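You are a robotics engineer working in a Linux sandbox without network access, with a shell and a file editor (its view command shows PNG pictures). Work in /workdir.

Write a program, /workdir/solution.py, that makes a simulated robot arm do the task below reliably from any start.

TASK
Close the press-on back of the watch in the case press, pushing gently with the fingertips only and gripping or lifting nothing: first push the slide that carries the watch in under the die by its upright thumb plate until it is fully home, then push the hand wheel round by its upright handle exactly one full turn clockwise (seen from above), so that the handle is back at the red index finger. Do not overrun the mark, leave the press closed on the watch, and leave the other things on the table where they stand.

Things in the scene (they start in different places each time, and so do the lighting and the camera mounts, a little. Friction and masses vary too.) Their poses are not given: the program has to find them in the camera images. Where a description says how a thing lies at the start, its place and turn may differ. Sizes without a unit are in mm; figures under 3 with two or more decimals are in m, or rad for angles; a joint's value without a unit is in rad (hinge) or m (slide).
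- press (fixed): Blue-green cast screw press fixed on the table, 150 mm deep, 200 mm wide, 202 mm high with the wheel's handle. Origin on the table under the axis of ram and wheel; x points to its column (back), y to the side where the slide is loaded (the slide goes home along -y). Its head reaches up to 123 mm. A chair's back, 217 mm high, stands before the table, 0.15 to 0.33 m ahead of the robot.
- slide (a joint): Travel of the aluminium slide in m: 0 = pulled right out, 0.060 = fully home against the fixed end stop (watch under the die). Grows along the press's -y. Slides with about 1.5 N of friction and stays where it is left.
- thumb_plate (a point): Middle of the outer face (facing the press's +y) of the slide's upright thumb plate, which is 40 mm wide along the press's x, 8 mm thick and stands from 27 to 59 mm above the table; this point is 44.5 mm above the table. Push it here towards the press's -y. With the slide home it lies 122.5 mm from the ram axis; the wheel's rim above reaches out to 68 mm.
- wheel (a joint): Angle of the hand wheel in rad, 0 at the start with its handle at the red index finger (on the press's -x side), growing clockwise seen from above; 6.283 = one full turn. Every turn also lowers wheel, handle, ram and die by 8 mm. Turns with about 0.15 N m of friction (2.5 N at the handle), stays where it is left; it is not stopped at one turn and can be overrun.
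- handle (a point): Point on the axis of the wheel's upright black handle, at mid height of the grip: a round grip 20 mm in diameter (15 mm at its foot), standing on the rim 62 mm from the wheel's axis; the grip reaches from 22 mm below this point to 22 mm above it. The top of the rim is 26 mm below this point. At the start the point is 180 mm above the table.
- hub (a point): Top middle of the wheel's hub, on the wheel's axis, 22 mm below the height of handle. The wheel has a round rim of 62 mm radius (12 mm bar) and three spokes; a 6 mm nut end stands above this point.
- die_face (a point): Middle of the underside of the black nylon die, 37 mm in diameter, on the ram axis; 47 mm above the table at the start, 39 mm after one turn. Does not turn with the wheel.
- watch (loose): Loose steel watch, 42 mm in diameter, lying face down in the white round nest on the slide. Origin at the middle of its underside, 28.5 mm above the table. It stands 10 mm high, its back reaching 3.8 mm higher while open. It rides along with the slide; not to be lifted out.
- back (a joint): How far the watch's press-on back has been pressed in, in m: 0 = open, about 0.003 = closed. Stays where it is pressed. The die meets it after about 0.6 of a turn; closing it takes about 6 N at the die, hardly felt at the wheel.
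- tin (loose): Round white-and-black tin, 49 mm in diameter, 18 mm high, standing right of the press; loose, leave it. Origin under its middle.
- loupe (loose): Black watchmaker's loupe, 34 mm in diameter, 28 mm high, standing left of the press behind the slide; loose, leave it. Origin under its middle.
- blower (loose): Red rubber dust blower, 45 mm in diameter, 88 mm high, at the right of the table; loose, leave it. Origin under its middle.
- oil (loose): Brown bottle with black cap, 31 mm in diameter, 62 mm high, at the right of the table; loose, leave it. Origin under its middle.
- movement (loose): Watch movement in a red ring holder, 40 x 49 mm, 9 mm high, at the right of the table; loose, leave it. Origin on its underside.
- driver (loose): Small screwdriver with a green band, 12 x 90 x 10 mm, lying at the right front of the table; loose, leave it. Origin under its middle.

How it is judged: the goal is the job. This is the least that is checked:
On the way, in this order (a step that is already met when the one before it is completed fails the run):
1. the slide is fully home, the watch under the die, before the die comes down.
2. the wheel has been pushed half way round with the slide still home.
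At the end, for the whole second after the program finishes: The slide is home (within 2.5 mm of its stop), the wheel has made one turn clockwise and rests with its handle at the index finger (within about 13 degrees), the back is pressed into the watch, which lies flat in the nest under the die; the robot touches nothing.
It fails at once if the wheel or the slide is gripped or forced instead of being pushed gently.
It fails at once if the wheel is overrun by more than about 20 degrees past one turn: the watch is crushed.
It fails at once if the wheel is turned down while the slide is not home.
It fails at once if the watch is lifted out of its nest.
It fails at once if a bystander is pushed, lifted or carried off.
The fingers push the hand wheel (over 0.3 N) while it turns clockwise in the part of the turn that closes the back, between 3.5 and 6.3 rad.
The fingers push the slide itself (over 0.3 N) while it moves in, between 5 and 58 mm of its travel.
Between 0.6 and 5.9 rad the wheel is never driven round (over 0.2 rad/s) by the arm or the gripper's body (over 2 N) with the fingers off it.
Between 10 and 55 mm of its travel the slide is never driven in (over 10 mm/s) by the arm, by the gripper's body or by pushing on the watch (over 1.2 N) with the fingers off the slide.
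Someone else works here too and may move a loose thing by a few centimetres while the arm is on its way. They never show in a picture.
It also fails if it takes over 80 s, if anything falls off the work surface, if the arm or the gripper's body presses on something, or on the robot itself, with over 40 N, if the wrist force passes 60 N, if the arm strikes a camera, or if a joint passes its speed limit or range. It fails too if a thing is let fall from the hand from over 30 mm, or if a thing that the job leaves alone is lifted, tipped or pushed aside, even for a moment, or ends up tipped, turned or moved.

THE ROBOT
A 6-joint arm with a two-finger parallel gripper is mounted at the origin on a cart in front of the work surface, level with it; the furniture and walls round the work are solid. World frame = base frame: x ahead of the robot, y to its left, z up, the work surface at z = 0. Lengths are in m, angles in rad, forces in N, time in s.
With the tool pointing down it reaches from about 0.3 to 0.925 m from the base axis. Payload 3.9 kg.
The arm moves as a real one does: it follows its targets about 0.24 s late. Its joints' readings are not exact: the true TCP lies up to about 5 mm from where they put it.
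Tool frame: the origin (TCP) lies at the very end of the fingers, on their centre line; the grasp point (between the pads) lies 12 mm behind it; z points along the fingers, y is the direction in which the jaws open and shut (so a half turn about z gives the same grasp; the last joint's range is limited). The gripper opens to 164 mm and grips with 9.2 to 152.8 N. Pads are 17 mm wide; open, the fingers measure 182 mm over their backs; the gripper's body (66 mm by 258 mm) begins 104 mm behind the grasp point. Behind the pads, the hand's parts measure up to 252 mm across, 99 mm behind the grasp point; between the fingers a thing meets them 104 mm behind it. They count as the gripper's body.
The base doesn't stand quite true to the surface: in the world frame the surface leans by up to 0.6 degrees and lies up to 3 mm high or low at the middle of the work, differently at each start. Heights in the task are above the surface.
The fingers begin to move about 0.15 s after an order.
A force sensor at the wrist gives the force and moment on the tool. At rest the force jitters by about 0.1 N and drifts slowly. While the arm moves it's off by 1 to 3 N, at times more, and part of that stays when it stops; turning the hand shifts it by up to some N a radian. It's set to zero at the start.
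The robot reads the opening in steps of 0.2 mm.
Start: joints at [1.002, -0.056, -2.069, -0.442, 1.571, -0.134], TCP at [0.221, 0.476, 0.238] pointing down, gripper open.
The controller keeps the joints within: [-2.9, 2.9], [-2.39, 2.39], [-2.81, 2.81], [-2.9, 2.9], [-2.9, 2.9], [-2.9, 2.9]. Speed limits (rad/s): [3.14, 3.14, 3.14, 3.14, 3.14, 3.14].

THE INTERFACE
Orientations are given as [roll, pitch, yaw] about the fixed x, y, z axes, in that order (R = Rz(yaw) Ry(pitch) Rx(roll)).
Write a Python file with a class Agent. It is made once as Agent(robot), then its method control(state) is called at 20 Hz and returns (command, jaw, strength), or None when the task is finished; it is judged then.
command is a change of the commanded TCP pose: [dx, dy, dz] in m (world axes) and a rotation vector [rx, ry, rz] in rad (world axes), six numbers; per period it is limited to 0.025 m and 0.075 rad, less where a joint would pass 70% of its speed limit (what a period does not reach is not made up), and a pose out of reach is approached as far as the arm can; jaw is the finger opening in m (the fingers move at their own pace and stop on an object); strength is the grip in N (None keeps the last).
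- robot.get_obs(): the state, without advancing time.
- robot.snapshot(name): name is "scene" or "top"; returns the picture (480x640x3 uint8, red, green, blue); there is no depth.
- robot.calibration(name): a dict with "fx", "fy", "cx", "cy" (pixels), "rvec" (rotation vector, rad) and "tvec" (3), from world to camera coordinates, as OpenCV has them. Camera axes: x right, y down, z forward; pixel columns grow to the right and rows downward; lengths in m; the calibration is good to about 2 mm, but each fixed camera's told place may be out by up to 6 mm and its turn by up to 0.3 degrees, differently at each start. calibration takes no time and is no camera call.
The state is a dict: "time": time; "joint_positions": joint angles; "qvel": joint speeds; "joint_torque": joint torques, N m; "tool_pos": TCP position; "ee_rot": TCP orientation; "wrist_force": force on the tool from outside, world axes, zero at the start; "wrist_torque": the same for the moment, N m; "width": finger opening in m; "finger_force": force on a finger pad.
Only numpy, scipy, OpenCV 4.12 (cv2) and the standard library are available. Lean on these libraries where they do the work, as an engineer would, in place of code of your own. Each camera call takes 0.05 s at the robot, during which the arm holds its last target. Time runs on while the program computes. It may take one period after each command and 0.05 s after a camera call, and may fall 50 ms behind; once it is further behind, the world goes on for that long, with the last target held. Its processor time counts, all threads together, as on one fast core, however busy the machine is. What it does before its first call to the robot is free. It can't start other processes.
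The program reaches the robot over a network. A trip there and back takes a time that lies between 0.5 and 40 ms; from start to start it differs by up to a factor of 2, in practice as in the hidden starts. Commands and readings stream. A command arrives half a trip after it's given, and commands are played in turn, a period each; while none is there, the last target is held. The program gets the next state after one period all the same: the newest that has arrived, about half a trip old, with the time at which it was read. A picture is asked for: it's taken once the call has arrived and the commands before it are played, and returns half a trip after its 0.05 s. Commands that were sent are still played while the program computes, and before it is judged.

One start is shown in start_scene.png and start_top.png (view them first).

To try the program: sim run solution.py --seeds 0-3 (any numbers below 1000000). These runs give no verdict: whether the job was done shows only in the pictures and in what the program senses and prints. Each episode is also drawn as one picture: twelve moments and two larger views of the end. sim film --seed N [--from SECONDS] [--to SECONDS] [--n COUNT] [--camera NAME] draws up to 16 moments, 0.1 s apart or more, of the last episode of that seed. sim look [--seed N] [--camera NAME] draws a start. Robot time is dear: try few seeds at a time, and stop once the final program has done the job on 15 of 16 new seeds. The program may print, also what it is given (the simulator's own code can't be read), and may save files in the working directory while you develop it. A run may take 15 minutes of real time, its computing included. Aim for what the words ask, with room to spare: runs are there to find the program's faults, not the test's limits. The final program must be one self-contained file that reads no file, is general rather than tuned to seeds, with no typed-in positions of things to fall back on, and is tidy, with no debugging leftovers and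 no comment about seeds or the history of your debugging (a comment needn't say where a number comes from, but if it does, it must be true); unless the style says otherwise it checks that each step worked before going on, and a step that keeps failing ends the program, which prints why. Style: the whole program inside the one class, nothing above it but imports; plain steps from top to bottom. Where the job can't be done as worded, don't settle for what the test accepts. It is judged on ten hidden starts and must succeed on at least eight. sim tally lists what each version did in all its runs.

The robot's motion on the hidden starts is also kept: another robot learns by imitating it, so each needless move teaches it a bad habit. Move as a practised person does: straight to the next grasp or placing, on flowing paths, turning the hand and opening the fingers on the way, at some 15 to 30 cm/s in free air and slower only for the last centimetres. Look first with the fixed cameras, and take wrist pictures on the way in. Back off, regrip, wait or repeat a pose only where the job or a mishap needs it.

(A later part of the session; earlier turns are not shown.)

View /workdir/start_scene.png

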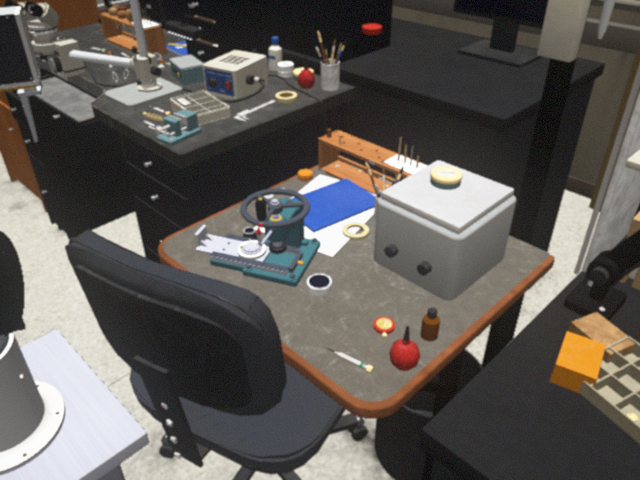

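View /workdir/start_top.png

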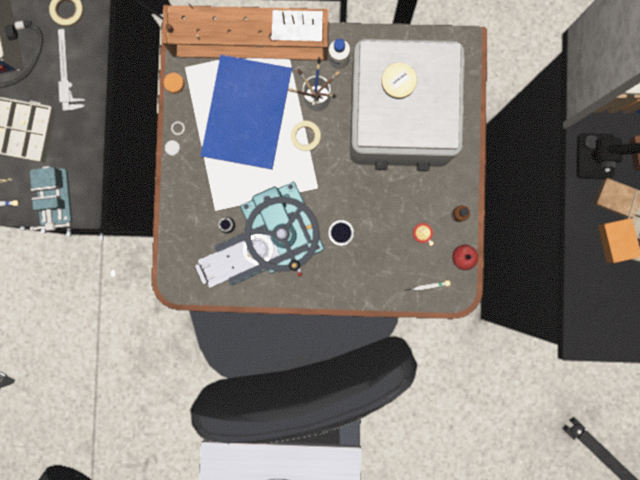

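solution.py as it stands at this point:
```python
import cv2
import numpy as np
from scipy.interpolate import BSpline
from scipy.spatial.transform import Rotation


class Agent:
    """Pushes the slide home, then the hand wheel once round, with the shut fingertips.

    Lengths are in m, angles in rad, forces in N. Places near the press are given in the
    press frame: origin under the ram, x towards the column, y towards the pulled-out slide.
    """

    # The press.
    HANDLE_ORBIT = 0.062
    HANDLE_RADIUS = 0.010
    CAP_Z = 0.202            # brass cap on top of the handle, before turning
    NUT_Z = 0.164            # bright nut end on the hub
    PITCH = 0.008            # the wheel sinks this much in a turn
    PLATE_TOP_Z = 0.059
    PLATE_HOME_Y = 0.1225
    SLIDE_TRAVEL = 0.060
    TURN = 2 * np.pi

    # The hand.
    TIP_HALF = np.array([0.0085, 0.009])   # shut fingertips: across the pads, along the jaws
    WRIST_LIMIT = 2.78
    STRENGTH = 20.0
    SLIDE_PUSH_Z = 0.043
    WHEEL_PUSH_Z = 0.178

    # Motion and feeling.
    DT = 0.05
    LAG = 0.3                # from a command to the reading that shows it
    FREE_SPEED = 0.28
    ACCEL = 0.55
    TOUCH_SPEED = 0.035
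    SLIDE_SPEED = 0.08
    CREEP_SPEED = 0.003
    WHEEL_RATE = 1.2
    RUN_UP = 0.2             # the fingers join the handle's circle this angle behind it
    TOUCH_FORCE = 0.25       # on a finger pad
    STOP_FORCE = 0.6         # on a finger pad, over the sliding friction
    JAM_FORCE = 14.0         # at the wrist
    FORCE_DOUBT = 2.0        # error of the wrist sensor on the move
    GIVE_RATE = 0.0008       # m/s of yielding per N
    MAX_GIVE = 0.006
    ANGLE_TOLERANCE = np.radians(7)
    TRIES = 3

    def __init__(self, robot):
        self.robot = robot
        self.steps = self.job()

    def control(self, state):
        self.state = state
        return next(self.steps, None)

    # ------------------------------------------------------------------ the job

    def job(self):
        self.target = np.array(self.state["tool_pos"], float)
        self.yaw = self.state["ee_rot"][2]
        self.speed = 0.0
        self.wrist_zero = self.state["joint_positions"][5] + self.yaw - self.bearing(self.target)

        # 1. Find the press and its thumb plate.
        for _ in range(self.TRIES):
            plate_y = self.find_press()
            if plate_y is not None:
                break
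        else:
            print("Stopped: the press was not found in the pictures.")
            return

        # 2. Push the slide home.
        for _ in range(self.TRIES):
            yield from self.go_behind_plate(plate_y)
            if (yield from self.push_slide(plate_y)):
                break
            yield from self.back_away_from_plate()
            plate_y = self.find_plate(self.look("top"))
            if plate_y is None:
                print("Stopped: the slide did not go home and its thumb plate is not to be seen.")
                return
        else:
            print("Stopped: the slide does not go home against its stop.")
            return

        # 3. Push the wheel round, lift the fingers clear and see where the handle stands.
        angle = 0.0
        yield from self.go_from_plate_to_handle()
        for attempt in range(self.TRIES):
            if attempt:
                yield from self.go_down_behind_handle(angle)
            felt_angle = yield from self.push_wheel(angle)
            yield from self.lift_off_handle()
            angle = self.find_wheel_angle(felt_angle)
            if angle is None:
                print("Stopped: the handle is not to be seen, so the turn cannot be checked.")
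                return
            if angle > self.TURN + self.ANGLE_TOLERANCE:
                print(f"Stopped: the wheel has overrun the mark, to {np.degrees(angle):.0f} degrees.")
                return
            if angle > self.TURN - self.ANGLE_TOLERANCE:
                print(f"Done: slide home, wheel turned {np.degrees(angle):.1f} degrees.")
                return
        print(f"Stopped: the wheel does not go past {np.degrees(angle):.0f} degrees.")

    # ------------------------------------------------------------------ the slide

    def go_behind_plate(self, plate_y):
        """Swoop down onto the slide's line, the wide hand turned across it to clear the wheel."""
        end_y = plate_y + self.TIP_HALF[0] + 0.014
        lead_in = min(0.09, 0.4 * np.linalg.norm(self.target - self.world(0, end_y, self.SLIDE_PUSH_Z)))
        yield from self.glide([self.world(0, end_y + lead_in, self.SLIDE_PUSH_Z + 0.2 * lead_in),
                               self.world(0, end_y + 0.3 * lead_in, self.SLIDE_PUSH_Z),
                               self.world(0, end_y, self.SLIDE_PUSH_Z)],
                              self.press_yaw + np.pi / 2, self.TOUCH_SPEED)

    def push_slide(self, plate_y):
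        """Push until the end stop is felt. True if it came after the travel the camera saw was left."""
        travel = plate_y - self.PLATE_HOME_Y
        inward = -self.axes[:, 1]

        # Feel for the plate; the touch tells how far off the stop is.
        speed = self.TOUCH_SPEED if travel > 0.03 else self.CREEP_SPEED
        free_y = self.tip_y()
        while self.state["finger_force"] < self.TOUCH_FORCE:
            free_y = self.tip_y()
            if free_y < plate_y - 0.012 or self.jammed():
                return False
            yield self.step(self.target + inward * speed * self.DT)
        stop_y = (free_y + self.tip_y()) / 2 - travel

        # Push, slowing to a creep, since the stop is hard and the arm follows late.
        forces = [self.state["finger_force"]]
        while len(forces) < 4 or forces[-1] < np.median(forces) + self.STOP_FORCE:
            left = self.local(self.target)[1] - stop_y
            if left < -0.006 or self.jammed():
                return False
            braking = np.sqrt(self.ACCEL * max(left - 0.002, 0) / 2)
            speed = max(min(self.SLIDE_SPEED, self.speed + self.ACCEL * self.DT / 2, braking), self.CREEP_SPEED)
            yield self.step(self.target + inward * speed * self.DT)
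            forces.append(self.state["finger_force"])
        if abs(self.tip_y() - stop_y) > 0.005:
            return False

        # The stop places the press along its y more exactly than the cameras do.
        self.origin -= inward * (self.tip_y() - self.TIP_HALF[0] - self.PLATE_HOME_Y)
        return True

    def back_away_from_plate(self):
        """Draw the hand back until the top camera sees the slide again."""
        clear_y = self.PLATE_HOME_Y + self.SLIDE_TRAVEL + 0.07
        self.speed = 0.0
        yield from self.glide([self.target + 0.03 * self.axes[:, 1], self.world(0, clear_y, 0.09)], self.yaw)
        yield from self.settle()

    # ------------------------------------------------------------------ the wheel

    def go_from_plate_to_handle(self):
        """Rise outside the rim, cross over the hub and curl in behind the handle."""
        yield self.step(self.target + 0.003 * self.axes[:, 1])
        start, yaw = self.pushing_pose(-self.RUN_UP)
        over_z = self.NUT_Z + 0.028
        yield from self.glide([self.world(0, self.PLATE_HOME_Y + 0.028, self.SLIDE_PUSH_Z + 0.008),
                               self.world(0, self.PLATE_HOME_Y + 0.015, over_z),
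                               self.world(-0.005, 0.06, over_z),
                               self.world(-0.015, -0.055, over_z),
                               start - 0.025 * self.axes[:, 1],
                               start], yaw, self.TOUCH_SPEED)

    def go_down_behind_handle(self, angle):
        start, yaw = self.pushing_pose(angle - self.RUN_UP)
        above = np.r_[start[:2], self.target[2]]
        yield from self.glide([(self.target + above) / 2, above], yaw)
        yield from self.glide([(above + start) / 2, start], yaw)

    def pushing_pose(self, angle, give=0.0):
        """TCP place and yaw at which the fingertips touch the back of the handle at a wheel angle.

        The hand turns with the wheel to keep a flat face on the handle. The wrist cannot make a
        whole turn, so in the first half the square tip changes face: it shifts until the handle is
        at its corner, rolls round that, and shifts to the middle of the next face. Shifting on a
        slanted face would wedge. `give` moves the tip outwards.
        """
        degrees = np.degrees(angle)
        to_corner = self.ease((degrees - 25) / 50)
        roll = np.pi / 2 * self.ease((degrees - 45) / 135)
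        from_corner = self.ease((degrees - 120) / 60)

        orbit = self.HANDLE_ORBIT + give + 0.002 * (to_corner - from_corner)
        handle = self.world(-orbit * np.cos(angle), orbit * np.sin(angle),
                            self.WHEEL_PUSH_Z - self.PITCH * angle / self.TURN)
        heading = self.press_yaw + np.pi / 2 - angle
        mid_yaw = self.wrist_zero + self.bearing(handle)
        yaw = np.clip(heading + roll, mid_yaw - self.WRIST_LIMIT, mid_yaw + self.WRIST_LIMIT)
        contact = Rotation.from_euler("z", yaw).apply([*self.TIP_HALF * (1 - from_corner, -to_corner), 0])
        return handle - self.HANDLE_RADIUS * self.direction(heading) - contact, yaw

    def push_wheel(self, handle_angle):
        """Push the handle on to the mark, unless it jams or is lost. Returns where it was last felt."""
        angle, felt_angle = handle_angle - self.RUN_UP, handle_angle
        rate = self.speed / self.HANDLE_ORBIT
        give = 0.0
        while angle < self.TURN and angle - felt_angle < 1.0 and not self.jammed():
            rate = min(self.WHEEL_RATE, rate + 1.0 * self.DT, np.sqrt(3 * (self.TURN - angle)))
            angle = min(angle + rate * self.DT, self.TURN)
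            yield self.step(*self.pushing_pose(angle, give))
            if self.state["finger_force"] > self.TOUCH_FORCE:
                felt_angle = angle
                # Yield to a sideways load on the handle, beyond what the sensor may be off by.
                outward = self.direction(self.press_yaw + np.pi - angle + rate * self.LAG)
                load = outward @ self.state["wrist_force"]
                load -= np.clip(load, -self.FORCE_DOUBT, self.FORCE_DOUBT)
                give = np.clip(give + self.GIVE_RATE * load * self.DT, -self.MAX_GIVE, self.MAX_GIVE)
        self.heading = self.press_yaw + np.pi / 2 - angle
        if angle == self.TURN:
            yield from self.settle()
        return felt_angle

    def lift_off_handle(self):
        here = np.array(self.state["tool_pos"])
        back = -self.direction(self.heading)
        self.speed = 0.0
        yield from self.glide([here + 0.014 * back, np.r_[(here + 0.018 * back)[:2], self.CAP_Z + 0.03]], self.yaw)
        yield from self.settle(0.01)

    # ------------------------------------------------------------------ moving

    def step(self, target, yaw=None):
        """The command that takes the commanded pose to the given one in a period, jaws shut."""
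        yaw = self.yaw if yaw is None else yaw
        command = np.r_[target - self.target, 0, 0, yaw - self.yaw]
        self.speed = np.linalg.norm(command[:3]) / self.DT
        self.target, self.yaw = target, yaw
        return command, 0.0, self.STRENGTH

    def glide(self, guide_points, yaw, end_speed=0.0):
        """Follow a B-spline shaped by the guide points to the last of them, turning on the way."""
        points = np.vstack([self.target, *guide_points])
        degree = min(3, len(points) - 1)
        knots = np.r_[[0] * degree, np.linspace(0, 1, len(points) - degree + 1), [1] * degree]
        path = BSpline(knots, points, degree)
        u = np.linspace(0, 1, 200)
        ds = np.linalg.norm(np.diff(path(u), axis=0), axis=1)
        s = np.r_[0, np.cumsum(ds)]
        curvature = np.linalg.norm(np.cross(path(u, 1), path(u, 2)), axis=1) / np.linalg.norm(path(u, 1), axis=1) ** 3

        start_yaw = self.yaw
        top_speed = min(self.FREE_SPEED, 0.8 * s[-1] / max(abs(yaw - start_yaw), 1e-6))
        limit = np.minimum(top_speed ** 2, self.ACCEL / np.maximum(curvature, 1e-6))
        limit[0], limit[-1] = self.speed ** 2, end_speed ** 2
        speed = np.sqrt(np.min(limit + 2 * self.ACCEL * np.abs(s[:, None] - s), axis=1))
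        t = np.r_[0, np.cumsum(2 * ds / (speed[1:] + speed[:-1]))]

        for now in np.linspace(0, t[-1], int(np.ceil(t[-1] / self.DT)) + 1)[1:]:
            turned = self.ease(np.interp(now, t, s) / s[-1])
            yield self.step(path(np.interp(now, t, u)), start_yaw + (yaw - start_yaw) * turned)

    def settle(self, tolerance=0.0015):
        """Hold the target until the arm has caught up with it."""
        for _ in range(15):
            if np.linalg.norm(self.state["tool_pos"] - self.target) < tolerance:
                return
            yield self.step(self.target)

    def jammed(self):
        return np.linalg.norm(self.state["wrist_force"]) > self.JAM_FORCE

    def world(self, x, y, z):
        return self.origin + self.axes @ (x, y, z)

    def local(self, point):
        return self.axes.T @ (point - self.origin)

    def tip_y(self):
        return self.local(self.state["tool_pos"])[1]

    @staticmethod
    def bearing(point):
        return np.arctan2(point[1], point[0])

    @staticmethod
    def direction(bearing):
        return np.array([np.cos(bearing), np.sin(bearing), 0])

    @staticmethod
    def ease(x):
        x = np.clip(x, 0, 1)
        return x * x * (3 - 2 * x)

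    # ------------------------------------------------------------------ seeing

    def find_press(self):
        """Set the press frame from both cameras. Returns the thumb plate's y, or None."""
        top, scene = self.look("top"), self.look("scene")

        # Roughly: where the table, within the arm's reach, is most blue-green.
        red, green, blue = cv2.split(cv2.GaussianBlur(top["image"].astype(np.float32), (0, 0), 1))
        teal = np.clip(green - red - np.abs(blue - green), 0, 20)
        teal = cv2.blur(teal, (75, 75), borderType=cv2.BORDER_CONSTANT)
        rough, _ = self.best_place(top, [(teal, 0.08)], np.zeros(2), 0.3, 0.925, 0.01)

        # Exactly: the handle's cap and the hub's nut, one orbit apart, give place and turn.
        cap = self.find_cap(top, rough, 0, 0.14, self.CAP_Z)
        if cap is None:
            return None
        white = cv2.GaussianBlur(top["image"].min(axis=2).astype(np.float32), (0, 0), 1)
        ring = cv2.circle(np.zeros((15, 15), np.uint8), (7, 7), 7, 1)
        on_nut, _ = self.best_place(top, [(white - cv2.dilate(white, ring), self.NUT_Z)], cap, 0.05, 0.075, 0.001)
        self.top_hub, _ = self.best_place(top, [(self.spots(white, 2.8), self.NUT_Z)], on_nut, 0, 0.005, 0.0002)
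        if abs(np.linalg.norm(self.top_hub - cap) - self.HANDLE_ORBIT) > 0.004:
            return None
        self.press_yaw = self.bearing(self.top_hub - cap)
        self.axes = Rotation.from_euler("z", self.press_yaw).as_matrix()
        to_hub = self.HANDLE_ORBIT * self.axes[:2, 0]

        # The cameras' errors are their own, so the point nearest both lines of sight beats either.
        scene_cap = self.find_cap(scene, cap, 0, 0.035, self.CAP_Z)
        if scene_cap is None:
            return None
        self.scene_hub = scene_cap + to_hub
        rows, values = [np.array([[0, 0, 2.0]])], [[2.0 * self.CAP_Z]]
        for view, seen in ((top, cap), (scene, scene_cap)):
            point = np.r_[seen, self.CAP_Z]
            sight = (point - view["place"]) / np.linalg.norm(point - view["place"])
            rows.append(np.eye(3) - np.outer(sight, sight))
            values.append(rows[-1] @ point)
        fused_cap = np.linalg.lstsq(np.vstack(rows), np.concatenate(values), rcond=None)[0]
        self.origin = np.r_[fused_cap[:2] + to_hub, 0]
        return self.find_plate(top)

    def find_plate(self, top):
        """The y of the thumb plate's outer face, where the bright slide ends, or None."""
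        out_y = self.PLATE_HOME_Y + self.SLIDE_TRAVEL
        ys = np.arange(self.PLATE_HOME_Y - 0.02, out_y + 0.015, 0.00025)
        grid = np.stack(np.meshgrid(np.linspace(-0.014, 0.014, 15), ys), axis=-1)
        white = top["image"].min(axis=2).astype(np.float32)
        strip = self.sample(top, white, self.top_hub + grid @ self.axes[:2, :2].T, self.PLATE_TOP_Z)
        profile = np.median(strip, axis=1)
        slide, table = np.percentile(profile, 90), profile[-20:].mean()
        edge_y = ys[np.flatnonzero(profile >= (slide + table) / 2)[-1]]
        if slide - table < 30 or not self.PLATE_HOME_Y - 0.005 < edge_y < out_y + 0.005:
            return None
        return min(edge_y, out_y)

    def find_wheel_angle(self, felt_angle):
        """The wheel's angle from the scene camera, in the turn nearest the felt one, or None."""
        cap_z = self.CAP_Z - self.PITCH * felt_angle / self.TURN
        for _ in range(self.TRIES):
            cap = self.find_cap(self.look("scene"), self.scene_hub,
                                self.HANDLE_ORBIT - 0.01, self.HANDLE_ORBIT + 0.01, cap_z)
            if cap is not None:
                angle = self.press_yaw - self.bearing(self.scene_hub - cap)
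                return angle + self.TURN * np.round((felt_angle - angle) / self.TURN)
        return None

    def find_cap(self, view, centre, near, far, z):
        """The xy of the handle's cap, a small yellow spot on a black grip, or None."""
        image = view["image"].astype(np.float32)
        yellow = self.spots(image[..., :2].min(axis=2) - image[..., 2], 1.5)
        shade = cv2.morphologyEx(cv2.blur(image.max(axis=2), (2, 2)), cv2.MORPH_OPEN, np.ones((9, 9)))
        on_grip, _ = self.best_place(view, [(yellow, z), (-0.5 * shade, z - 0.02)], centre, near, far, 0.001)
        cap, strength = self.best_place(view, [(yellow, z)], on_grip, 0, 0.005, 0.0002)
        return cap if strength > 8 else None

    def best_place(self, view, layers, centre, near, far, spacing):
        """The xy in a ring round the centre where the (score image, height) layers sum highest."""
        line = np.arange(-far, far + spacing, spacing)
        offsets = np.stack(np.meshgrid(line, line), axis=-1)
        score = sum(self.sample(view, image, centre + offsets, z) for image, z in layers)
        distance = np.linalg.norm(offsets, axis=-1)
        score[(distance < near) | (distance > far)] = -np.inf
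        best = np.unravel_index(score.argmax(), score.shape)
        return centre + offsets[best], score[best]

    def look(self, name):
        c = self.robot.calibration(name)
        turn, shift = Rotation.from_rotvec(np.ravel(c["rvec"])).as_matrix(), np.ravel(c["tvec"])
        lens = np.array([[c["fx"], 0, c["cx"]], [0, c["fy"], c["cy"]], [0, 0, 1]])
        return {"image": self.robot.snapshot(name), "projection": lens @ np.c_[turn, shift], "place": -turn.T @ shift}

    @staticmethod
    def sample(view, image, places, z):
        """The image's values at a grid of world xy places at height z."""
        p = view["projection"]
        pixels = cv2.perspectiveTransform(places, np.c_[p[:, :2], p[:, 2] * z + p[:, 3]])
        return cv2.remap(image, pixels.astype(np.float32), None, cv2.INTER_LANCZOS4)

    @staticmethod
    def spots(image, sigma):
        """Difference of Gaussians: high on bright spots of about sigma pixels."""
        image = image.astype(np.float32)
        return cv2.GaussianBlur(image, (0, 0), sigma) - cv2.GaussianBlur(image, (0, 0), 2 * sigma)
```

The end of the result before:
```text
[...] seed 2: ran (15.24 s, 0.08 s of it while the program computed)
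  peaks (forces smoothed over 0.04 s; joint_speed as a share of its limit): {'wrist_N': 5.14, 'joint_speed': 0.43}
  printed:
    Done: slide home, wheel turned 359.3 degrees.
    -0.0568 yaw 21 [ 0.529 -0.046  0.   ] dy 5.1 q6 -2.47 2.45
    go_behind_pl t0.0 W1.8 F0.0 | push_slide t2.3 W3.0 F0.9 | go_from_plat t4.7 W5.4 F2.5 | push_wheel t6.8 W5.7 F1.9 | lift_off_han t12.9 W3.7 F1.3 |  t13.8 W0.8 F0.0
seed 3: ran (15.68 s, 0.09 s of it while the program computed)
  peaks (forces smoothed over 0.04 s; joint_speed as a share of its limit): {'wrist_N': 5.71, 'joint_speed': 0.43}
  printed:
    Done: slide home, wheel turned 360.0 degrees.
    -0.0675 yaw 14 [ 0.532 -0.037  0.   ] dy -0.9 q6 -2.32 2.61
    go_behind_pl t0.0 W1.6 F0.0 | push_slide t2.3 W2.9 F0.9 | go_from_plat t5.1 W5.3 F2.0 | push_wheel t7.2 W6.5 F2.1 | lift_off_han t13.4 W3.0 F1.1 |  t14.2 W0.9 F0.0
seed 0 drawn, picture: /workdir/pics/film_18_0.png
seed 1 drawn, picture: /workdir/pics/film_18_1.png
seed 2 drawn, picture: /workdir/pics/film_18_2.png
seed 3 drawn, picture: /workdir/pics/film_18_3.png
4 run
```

```bash
cd /workdir; python3 - <<'E'
s=open('solution.py').read()
def rep(a,b):
    global s
    assert a in s,a
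    s=s.replace(a,b)
rep('''        angle = 0.0
        yield from self.go_from_plate_to_handle()
        for attempt in range(self.TRIES):
            if attempt:
                yield from self.go_down_behind_handle(angle)
            felt_angle = yield from self.push_wheel(angle)
''','''        angle, start_angle = 0.0, -self.RUN_UP
        yield from self.go_from_plate_to_handle(start_angle)
        for attempt in range(self.TRIES):
            if attempt:
                start_angle = angle - 2 * self.RUN_UP
                yield from self.go_down_behind_handle(start_angle)
            felt_angle = yield from self.push_wheel(start_angle, angle)
''')
rep('def go_from_plate_to_handle(self):','def go_from_plate_to_handle(self, angle):')
rep('self.pushing_pose(-self.RUN_UP)','self.pushing_pose(angle)')
rep('self.pushing_pose(angle - self.RUN_UP)','self.pushing_pose(angle)')
rep('def push_wheel(self, handle_angle):','def push_wheel(self, angle, handle_angle):')
rep('        angle, felt_angle = handle_angle - self.RUN_UP, handle_angle\n','        felt_angle = handle_angle\n')
rep('''        self.speed = 0.0
        yield from self.glide([self.target + 0.03''','''        yield from self.halt()
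        yield from self.glide([self.target + 0.03''')
rep('''        here = np.array(self.state["tool_pos"])
        back = -self.direction(self.heading)
        self.speed = 0.0
        yield from self.glide([here + 0.014 * back, np.r_[(here + 0.018 * back)[:2], self.CAP_Z + 0.03]], self.yaw)
''','''        behind = self.target - 0.018 * self.direction(self.heading)
        yield from self.glide([behind, np.r_[behind[:2], self.CAP_Z + 0.03]], self.yaw)
''')
rep('''        self.heading = self.press_yaw + np.pi / 2 - angle
        if angle == self.TURN:
            yield from self.settle()
''','''        if angle < self.TURN:
            yield from self.halt()
            angle -= rate * self.LAG
        else:
            yield from self.settle()
        self.heading = self.press_yaw + np.pi / 2 - angle
''')
rep('''    def jammed(self):''','''    def halt(self):
        """Take the target back to where the arm is, so that it does not press on."""
        yield self.step(np.array(self.state["tool_pos"], float), self.yaw)
        self.speed = 0.0

    def jammed(self):''')
rep('''float), self.yaw)
        self.speed''','''float))
        self.speed''')
rep('TOUCH_FORCE = 0.25 ','TOUCH_FORCE = 0.15 ')
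# a step never exceeds what one period can take
rep('''        yield self.step(np.array(self.state["tool_pos"], float))''','''        lead = self.target - self.state["tool_pos"]
        yield self.step(self.target - lead * min(1, self.MAX_STEP / max(np.linalg.norm(lead), 1e-6)))''')
rep('''    FREE_SPEED =''','''    MAX_STEP = 0.024
    FREE_SPEED =''')
open('solution.py','w').write(s)
E
mk(){ cat solution.py tail.py > $1; cat >> $1; }
for e in 0.010 -0.010; do mk dbg.py <<E
_B=Agent
class Agent(_B):
    def find_press(s):
        y=super().find_press(); s.origin=s.origin+s.axes@($e,$e*.6,$e*.4); return y
E
sim run dbg.py --seeds 10 | grep -v drawn; done
mk dbg.py <<E
_B=Agent
class Agent(_B):
    T=[3.4,13.0,19.0]
    def jammed(s):
        if s.T and s.state['time']>s.T[0]:
            print('fake jam',s.state['time']); s.T=s.T[1:]; return True
        return super().jammed()
    def find_wheel_angle(s,f):
        a=super().find_wheel_angle(f); print(f,a); return a
E
sim run dbg.py --seeds 5
```

```text
seed 10: ran (15.65 s, 0.05 s of it while the program computed)
  peaks (forces smoothed over 0.04 s; joint_speed as a share of its limit): {'wrist_N': 11.99, 'joint_speed': 0.43}
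  printed:
    Done: slide home, wheel turned 357.8 degrees.
    -0.0795 yaw 8 [ 0.535 -0.082  0.004] dy 12.5 q6 -2.30 2.63
    go_behind_pl t0.0 W1.9 F0.0 | push_slide t2.4 W2.7 F0.9 | go_from_plat t5.1 W5.6 F2.3 | push_wheel t7.2 W13.1 F4.3 | lift_off_han t13.4 W4.0 F1.2 |  t14.2 W0.7 F0.0
1 run
seed 10: ran (15.4 s)
  peaks (forces smoothed over 0.04 s; joint_speed as a share of its limit): {'wrist_N': 7.16, 'joint_speed': 0.44}
  printed:
    Done: slide home, wheel turned 359.4 degrees.
    -0.0795 yaw 8 [ 0.515 -0.084 -0.004] dy 0.2 q6 -2.32 2.62
    go_behind_pl t0.0 W1.9 F0.0 | push_slide t2.4 W2.9 F0.9 | go_from_plat t4.8 W4.7 F2.2 | push_wheel t6.8 W7.4 F2.5 | lift_off_han t13.1 W4.1 F1.2 |  t14.0 W0.8 F0.0
1 run
seed 5: ran (21.69 s)
  peaks (forces smoothed over 0.04 s; joint_speed as a share of its limit): {'wrist_N': 4.91, 'joint_speed': 0.43}
  printed:
    fake jam 3.4333
    fake jam 13.0167
    2.7849502056260613 2.6096439953683372
    6.283185307179586 6.28386254858672
    Done: slide home, wheel turned 360.0 degrees.
    -0.0654 yaw 3 [ 0.553 -0.089  0.   ] dy 3.3 q6 -2.21 2.73
    go_behind_pl t0.0 W1.8 F0.0 | push_slide t2.5 W4.6 F1.1 | back_away_fr t3.4 W2.6 F0.9 | go_from_plat t8.4 W4.7 F2.2 | push_wheel t10.5 W6.6 F1.8 | lift_off_han t13.1 W4.4 F1.4 | go_down_behi t13.9 W1.8 F0.0 |  t20.2 W0.8 F0.0
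seed 5 drawn, picture: /workdir/pics/film_21_5.png
1 run
```

```bash
cd /workdir; python3 - <<'E'
s=open('solution.py').read()
s=s.replace('''# Roughly: where the table, within the arm's reach, is most blue-green.''','''# Roughly: the most blue-green patch within the arm's reach.''')
s=s.replace('''    def go_down_behind_handle(self, angle):
''','''    def go_down_behind_handle(self, angle):
        """For another try: cross above the handle's height, then come down behind it."""
''')
s=s.replace('''    def lift_off_handle(self):
''','''    def lift_off_handle(self):
        """Draw back from the handle and rise above it."""
''')
s=s.replace('''    def look(self, name):
''','''    def look(self, name):
        """A picture with its camera's projection matrix and place."""
''')
open('solution.py','w').write(s)
E
sed -n 1,235p solution.py; sim run solution.py --seeds 100-107 | grep -v drawn
```

```text
import cv2
import numpy as np
from scipy.interpolate import BSpline
from scipy.spatial.transform import Rotation


class Agent:
    """Pushes the slide home, then the hand wheel once round, with the shut fingertips.

    Lengths are in m, angles in rad, forces in N. Places near the press are given in the
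    press frame: origin under the ram, x towards the column, y towards the pulled-out slide.
    """

    # The press.
    HANDLE_ORBIT = 0.062
    HANDLE_RADIUS = 0.010
    CAP_Z = 0.202            # brass cap on top of the handle, before turning
    NUT_Z = 0.164            # bright nut end on the hub
    PITCH = 0.008            # the wheel sinks this much in a turn
    PLATE_TOP_Z = 0.059
    PLATE_HOME_Y = 0.1225
    SLIDE_TRAVEL = 0.060
    TURN = 2 * np.pi

    # The hand.
    TIP_HALF = np.array([0.0085, 0.009])   # shut fingertips: across the pads, along the jaws
    WRIST_LIMIT = 2.78
    STRENGTH = 20.0
    SLIDE_PUSH_Z = 0.043
    WHEEL_PUSH_Z = 0.178

    # Motion and feeling.
    DT = 0.05
    LAG = 0.3                # from a command to the reading that shows it
    MAX_STEP = 0.024
    FREE_SPEED = 0.28
    ACCEL = 0.55
    TOUCH_SPEED = 0.035
    SLIDE_SPEED = 0.08
    CREEP_SPEED = 0.003
    WHEEL_RATE = 1.2
    RUN_UP = 0.2             # the fingers join the handle's circle this angle behind it
    TOUCH_FORCE = 0.15       # on a finger pad
    STOP_FORCE = 0.6         # on a finger pad, over the sliding friction
    JAM_FORCE = 14.0         # at the wrist
    FORCE_DOUBT = 2.0        # error of the wrist sensor on the move
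    GIVE_RATE = 0.0008       # m/s of yielding per N
    MAX_GIVE = 0.006
    ANGLE_TOLERANCE = np.radians(7)
    TRIES = 3

    def __init__(self, robot):
        self.robot = robot
        self.steps = self.job()

    def control(self, state):
        self.state = state
        return next(self.steps, None)

    # ------------------------------------------------------------------ the job

    def job(self):
        self.target = np.array(self.state["tool_pos"], float)
        self.yaw = self.state["ee_rot"][2]
        self.speed = 0.0
        self.wrist_zero = self.state["joint_positions"][5] + self.yaw - self.bearing(self.target)

        # 1. Find the press and its thumb plate.
        for _ in range(self.TRIES):
            plate_y = self.find_press()
            if plate_y is not None:
                break
        else:
            print("Stopped: the press was not found in the pictures.")
            return

        # 2. Push the slide home.
        for _ in range(self.TRIES):
            yield from self.go_behind_plate(plate_y)
            if (yield from self.push_slide(plate_y)):
                break
            yield from self.back_away_from_plate()
            plate_y = self.find_plate(self.look("top"))
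            if plate_y is None:
                print("Stopped: the slide did not go home and its thumb plate is not to be seen.")
                return
        else:
            print("Stopped: the slide does not go home against its stop.")
            return

        # 3. Push the wheel round, lift the fingers clear and see where the handle stands.
        angle, start_angle = 0.0, -self.RUN_UP
        yield from self.go_from_plate_to_handle(start_angle)
        for attempt in range(self.TRIES):
            if attempt:
                start_angle = angle - 2 * self.RUN_UP
                yield from self.go_down_behind_handle(start_angle)
            felt_angle = yield from self.push_wheel(start_angle, angle)
            yield from self.lift_off_handle()
            angle = self.find_wheel_angle(felt_angle)
            if angle is None:
                print("Stopped: the handle is not to be seen, so the turn cannot be checked.")
                return
            if angle > self.TURN + self.ANGLE_TOLERANCE:
                print(f"Stopped: the wheel has overrun the mark, to {np.degrees(angle):.0f} degrees.")
                return
            if angle > self.TURN - self.ANGLE_TOLERANCE:
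                print(f"Done: slide home, wheel turned {np.degrees(angle):.1f} degrees.")
                return
        print(f"Stopped: the wheel does not go past {np.degrees(angle):.0f} degrees.")

    # ------------------------------------------------------------------ the slide

    def go_behind_plate(self, plate_y):
        """Swoop down onto the slide's line, the wide hand turned across it to clear the wheel."""
        end_y = plate_y + self.TIP_HALF[0] + 0.014
        lead_in = min(0.09, 0.4 * np.linalg.norm(self.target - self.world(0, end_y, self.SLIDE_PUSH_Z)))
        yield from self.glide([self.world(0, end_y + lead_in, self.SLIDE_PUSH_Z + 0.2 * lead_in),
                               self.world(0, end_y + 0.3 * lead_in, self.SLIDE_PUSH_Z),
                               self.world(0, end_y, self.SLIDE_PUSH_Z)],
                              self.press_yaw + np.pi / 2, self.TOUCH_SPEED)

    def push_slide(self, plate_y):
        """Push until the end stop is felt. True if it came after the travel the camera saw was left."""
        travel = plate_y - self.PLATE_HOME_Y
        inward = -self.axes[:, 1]

        # Feel for the plate; the touch tells how far off the stop is.
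        speed = self.TOUCH_SPEED if travel > 0.03 else self.CREEP_SPEED
        free_y = self.tip_y()
        while self.state["finger_force"] < self.TOUCH_FORCE:
            free_y = self.tip_y()
            if free_y < plate_y - 0.012 or self.jammed():
                return False
            yield self.step(self.target + inward * speed * self.DT)
        stop_y = (free_y + self.tip_y()) / 2 - travel

        # Push, slowing to a creep, since the stop is hard and the arm follows late.
        forces = [self.state["finger_force"]]
        while len(forces) < 4 or forces[-1] < np.median(forces) + self.STOP_FORCE:
            left = self.local(self.target)[1] - stop_y
            if left < -0.006 or self.jammed():
                return False
            braking = np.sqrt(self.ACCEL * max(left - 0.002, 0) / 2)
            speed = max(min(self.SLIDE_SPEED, self.speed + self.ACCEL * self.DT / 2, braking), self.CREEP_SPEED)
            yield self.step(self.target + inward * speed * self.DT)
            forces.append(self.state["finger_force"])
        if abs(self.tip_y() - stop_y) > 0.005:
            return False

        # The stop places the press along its y more exactly than the cameras do.
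        self.origin -= inward * (self.tip_y() - self.TIP_HALF[0] - self.PLATE_HOME_Y)
        return True

    def back_away_from_plate(self):
        """Draw the hand back until the top camera sees the slide again."""
        clear_y = self.PLATE_HOME_Y + self.SLIDE_TRAVEL + 0.07
        yield from self.halt()
        yield from self.glide([self.target + 0.03 * self.axes[:, 1], self.world(0, clear_y, 0.09)], self.yaw)
        yield from self.settle()

    # ------------------------------------------------------------------ the wheel

    def go_from_plate_to_handle(self, angle):
        """Rise outside the rim, cross over the hub and curl in behind the handle."""
        yield self.step(self.target + 0.003 * self.axes[:, 1])
        start, yaw = self.pushing_pose(angle)
        over_z = self.NUT_Z + 0.028
        yield from self.glide([self.world(0, self.PLATE_HOME_Y + 0.028, self.SLIDE_PUSH_Z + 0.008),
                               self.world(0, self.PLATE_HOME_Y + 0.015, over_z),
                               self.world(-0.005, 0.06, over_z),
                               self.world(-0.015, -0.055, over_z),
                               start - 0.025 * self.axes[:, 1],
                               start], yaw, self.TOUCH_SPEED)

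    def go_down_behind_handle(self, angle):
        """For another try: cross above the handle's height, then come down behind it."""
        start, yaw = self.pushing_pose(angle)
        above = np.r_[start[:2], self.target[2]]
        yield from self.glide([(self.target + above) / 2, above], yaw)
        yield from self.glide([(above + start) / 2, start], yaw)

    def pushing_pose(self, angle, give=0.0):
        """TCP place and yaw at which the fingertips touch the back of the handle at a wheel angle.

        The hand turns with the wheel to keep a flat face on the handle. The wrist cannot make a
        whole turn, so in the first half the square tip changes face: it shifts until the handle is
        at its corner, rolls round that, and shifts to the middle of the next face. Shifting on a
        slanted face would wedge. `give` moves the tip outwards.
        """
        degrees = np.degrees(angle)
        to_corner = self.ease((degrees - 25) / 50)
        roll = np.pi / 2 * self.ease((degrees - 45) / 135)
        from_corner = self.ease((degrees - 120) / 60)

        orbit = self.HANDLE_ORBIT + give + 0.002 * (to_corner - from_corner)
        handle = self.world(-orbit * np.cos(angle), orbit * np.sin(angle),
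                            self.WHEEL_PUSH_Z - self.PITCH * angle / self.TURN)
        heading = self.press_yaw + np.pi / 2 - angle
        mid_yaw = self.wrist_zero + self.bearing(handle)
        yaw = np.clip(heading + roll, mid_yaw - self.WRIST_LIMIT, mid_yaw + self.WRIST_LIMIT)
        contact = Rotation.from_euler("z", yaw).apply([*self.TIP_HALF * (1 - from_corner, -to_corner), 0])
        return handle - self.HANDLE_RADIUS * self.direction(heading) - contact, yaw

    def push_wheel(self, angle, handle_angle):
        """Push the handle on to the mark, unless it jams or is lost. Returns where it was last felt."""
        felt_angle = handle_angle
        rate = self.speed / self.HANDLE_ORBIT
        give = 0.0
        while angle < self.TURN and angle - felt_angle < 1.0 and not self.jammed():
            rate = min(self.WHEEL_RATE, rate + 1.0 * self.DT, np.sqrt(3 * (self.TURN - angle)))
            angle = min(angle + rate * self.DT, self.TURN)
            yield self.step(*self.pushing_pose(angle, give))
            if self.state["finger_force"] > self.TOUCH_FORCE:
                felt_angle = angle
                # Yield to a sideways load on the handle, beyond what the sensor may be off by.
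                outward = self.direction(self.press_yaw + np.pi - angle + rate * self.LAG)
                load = outward @ self.state["wrist_force"]
                load -= np.clip(load, -self.FORCE_DOUBT, self.FORCE_DOUBT)
                give = np.clip(give + self.GIVE_RATE * load * self.DT, -self.MAX_GIVE, self.MAX_GIVE)
        if angle < self.TURN:
            yield from self.halt()
            angle -= rate * self.LAG
        else:
            yield from self.settle()
        self.heading = self.press_yaw + np.pi / 2 - angle
        return felt_angle

    def lift_off_handle(self):
        """Draw back from the handle and rise above it."""
        behind = self.target - 0.018 * self.direction(self.heading)
        yield from self.glide([behind, np.r_[behind[:2], self.CAP_Z + 0.03]], self.yaw)
        yield from self.settle(0.01)

    # ------------------------------------------------------------------ moving
seed 100: ran (15.44 s)
  peaks (forces smoothed over 0.04 s; joint_speed as a share of its limit): {'wrist_N': 5.75, 'joint_speed': 0.43}
  printed:
    Done: slide home, wheel turned 359.8 degrees.
seed 101: ran (16.19 s)
  peaks (forces smoothed over 0.04 s; joint_speed as a share of its limit): {'wrist_N': 6.16, 'joint_speed': 0.43}
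  printed:
    Done: slide home, wheel turned 358.5 degrees.
seed 102: ran (15.75 s)
  peaks (forces smoothed over 0.04 s; joint_speed as a share of its limit): {'wrist_N': 5.7, 'joint_speed': 0.42}
  printed:
    Done: slide home, wheel turned 359.0 degrees.
seed 103: ran (16.0 s)
  peaks (forces smoothed over 0.04 s; joint_speed as a share of its limit): {'wrist_N': 5.95, 'joint_speed': 0.42}
  printed:
    Done: slide home, wheel turned 358.6 degrees.
seed 104: ran (15.43 s, 0.07 s of it while the program computed)
  peaks (forces smoothed over 0.04 s; joint_speed as a share of its limit): {'wrist_N': 4.87, 'joint_speed': 0.44}
  printed:
    Done: slide home, wheel turned 360.1 degrees.
seed 105: ran (16.01 s)
  peaks (forces smoothed over 0.04 s; joint_speed as a share of its limit): {'wrist_N': 8.32, 'joint_speed': 0.42}
  printed:
    Done: slide home, wheel turned 358.5 degrees.
seed 106: ran (15.29 s)
  peaks (forces smoothed over 0.04 s; joint_speed as a share of its limit): {'wrist_N': 5.99, 'joint_speed': 0.43}
  printed:
    Done: slide home, wheel turned 360.3 degrees.
seed 107: ran (15.65 s)
  peaks (forces smoothed over 0.04 s; joint_speed as a share of its limit): {'wrist_N': 4.85, 'joint_speed': 0.43}
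  printed:
    Done: slide home, wheel turned 359.5 degrees.
8 run
```

```bash
cd /workdir; sim run solution.py --seeds 108-115 | grep -v drawn; sim film --seed 105 --from 4.5 --to 16 --n 12; python3 - <<'E'
import cv2,glob,numpy as np
L=[]
for s in range(100,116):
    f=sorted(glob.glob('pics/film_*_%d.png'%s))[0]; im=cv2.imread(f)
    L.append(cv2.resize(im[830:1000,780:1020],None,fx=2,fy=2,interpolation=cv2.INTER_CUBIC))
cv2.imwrite('Z.png',np.clip(np.vstack([np.hstack(L[i*4:i*4+4]) for i in range(4)])*1.4,0,255).astype(np.uint8))
E
sim tally | tail -15
```

View /workdir/Z.png

```text
seed 108: ran (15.3 s)
  peaks (forces smoothed over 0.04 s; joint_speed as a share of its limit): {'wrist_N': 6.08, 'joint_speed': 0.43}
  printed:
    Done: slide home, wheel turned 359.8 degrees.
seed 109: ran (15.82 s)
  peaks (forces smoothed over 0.04 s; joint_speed as a share of its limit): {'wrist_N': 6.43, 'joint_speed': 0.43}
  printed:
    Done: slide home, wheel turned 359.4 degrees.
seed 110: ran (16.12 s)
  peaks (forces smoothed over 0.04 s; joint_speed as a share of its limit): {'wrist_N': 7.28, 'joint_speed': 0.42}
  printed:
    Done: slide home, wheel turned 358.9 degrees.
seed 111: ran (15.77 s)
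  peaks (forces smoothed over 0.04 s; joint_speed as a share of its limit): {'wrist_N': 5.42, 'joint_speed': 0.43}
  printed:
    Done: slide home, wheel turned 358.9 degrees.
seed 112: ran (15.8 s)
  peaks (forces smoothed over 0.04 s; joint_speed as a share of its limit): {'wrist_N': 9.54, 'joint_speed': 0.43}
  printed:
    Done: slide home, wheel turned 358.4 degrees.
seed 113: ran (15.71 s)
  peaks (forces smoothed over 0.04 s; joint_speed as a share of its limit): {'wrist_N': 5.57, 'joint_speed': 0.43}
  printed:
    Done: slide home, wheel turned 360.0 degrees.
seed 114: ran (16.22 s)
  peaks (forces smoothed over 0.04 s; joint_speed as a share of its limit): {'wrist_N': 5.98, 'joint_speed': 0.43}
  printed:
    Done: slide home, wheel turned 357.5 degrees.
seed 115: ran (15.87 s)
  peaks (forces smoothed over 0.04 s; joint_speed as a share of its limit): {'wrist_N': 5.97, 'joint_speed': 0.43}
  printed:
    Done: slide home, wheel turned 359.0 degrees.
8 run
picture: /workdir/pics/part_0_105.png
version 1, probe.py: 2 runs, on seeds 0-1; peak wrist force 0 N, highest fall 0 mm, largest shift of a thing to be left alone 0 mm
version 2, probe.py: 10 runs, on seeds 2-11; peak wrist force 0 N, highest fall 0 mm, largest shift of a thing to be left alone 0 mm
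version 3, ex1.py: 1 runs, on seeds 0; peak wrist force 23 N, highest fall 0 mm, largest shift of a thing to be left alone 0 mm
version 4, dbg.py: 1 runs, on seeds 0; peak wrist force 11 N, highest fall 0 mm, largest shift of a thing to be left alone 0 mm
version 5, dbg.py: 4 runs, on seeds 0-3; peak wrist force 6 N, highest fall 0 mm, largest shift of a thing to be left alone 0 mm
version 6, dbg.py: 1 runs, on seeds 10; peak wrist force 12 N, highest fall 0 mm, largest shift of a thing to be left alone 0 mm
version 7, dbg.py: 1 runs, on seeds 10; peak wrist force 7 N, highest fall 0 mm, largest shift of a thing to be left alone 0 mm
version 8, dbg.py: 1 runs, on seeds 5; peak wrist force 5 N, highest fall 0 mm, largest shift of a thing to be left alone 0 mm
version 9, solution.py as it stands: 16 runs, on seeds 100-115; peak wrist force 10 N, highest fall 0 mm, largest shift of a thing to be left alone 0 mm
```

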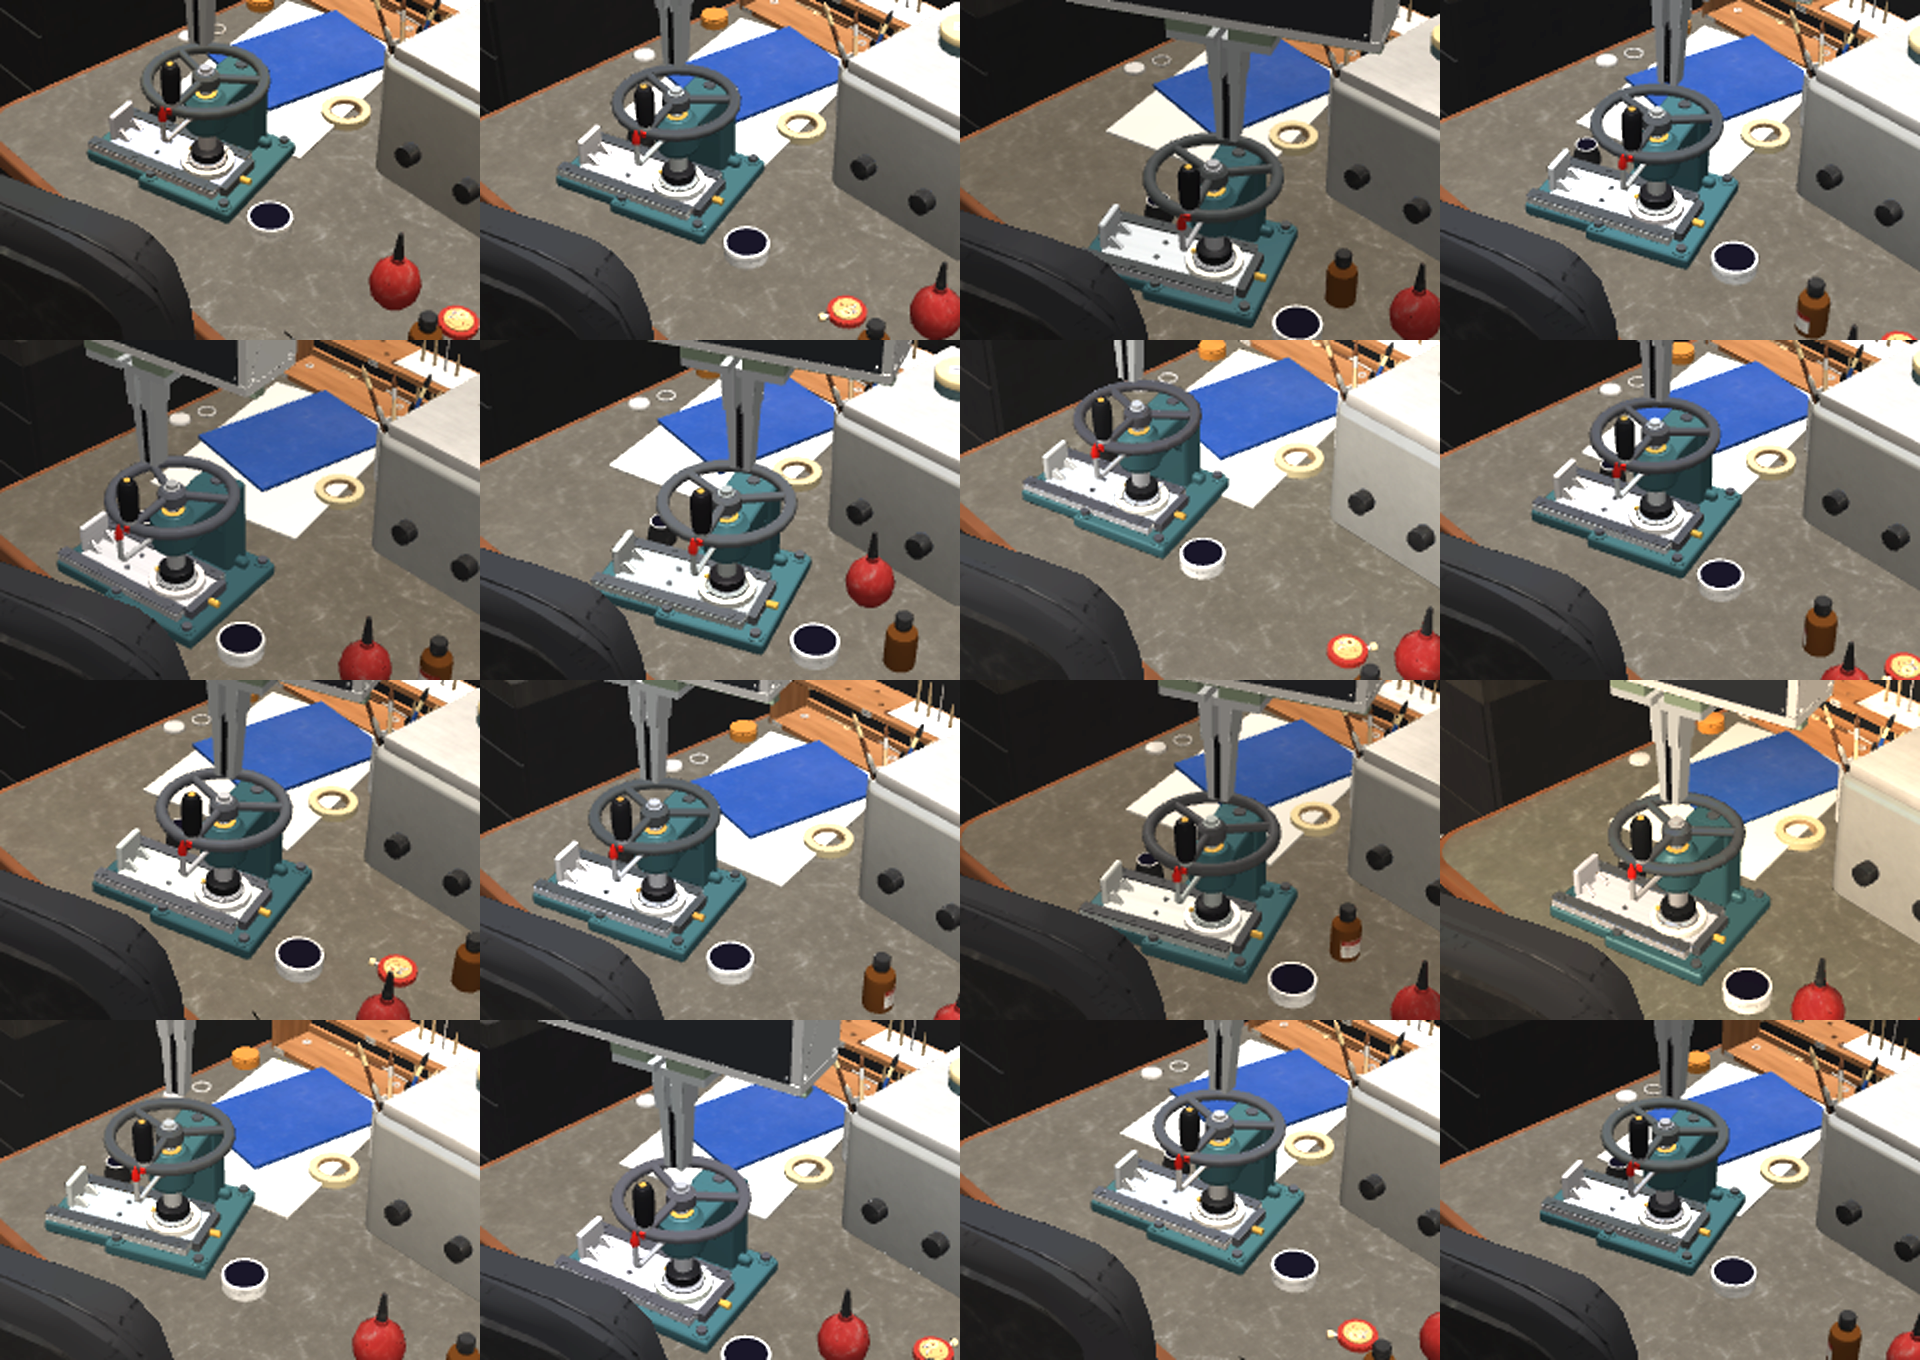

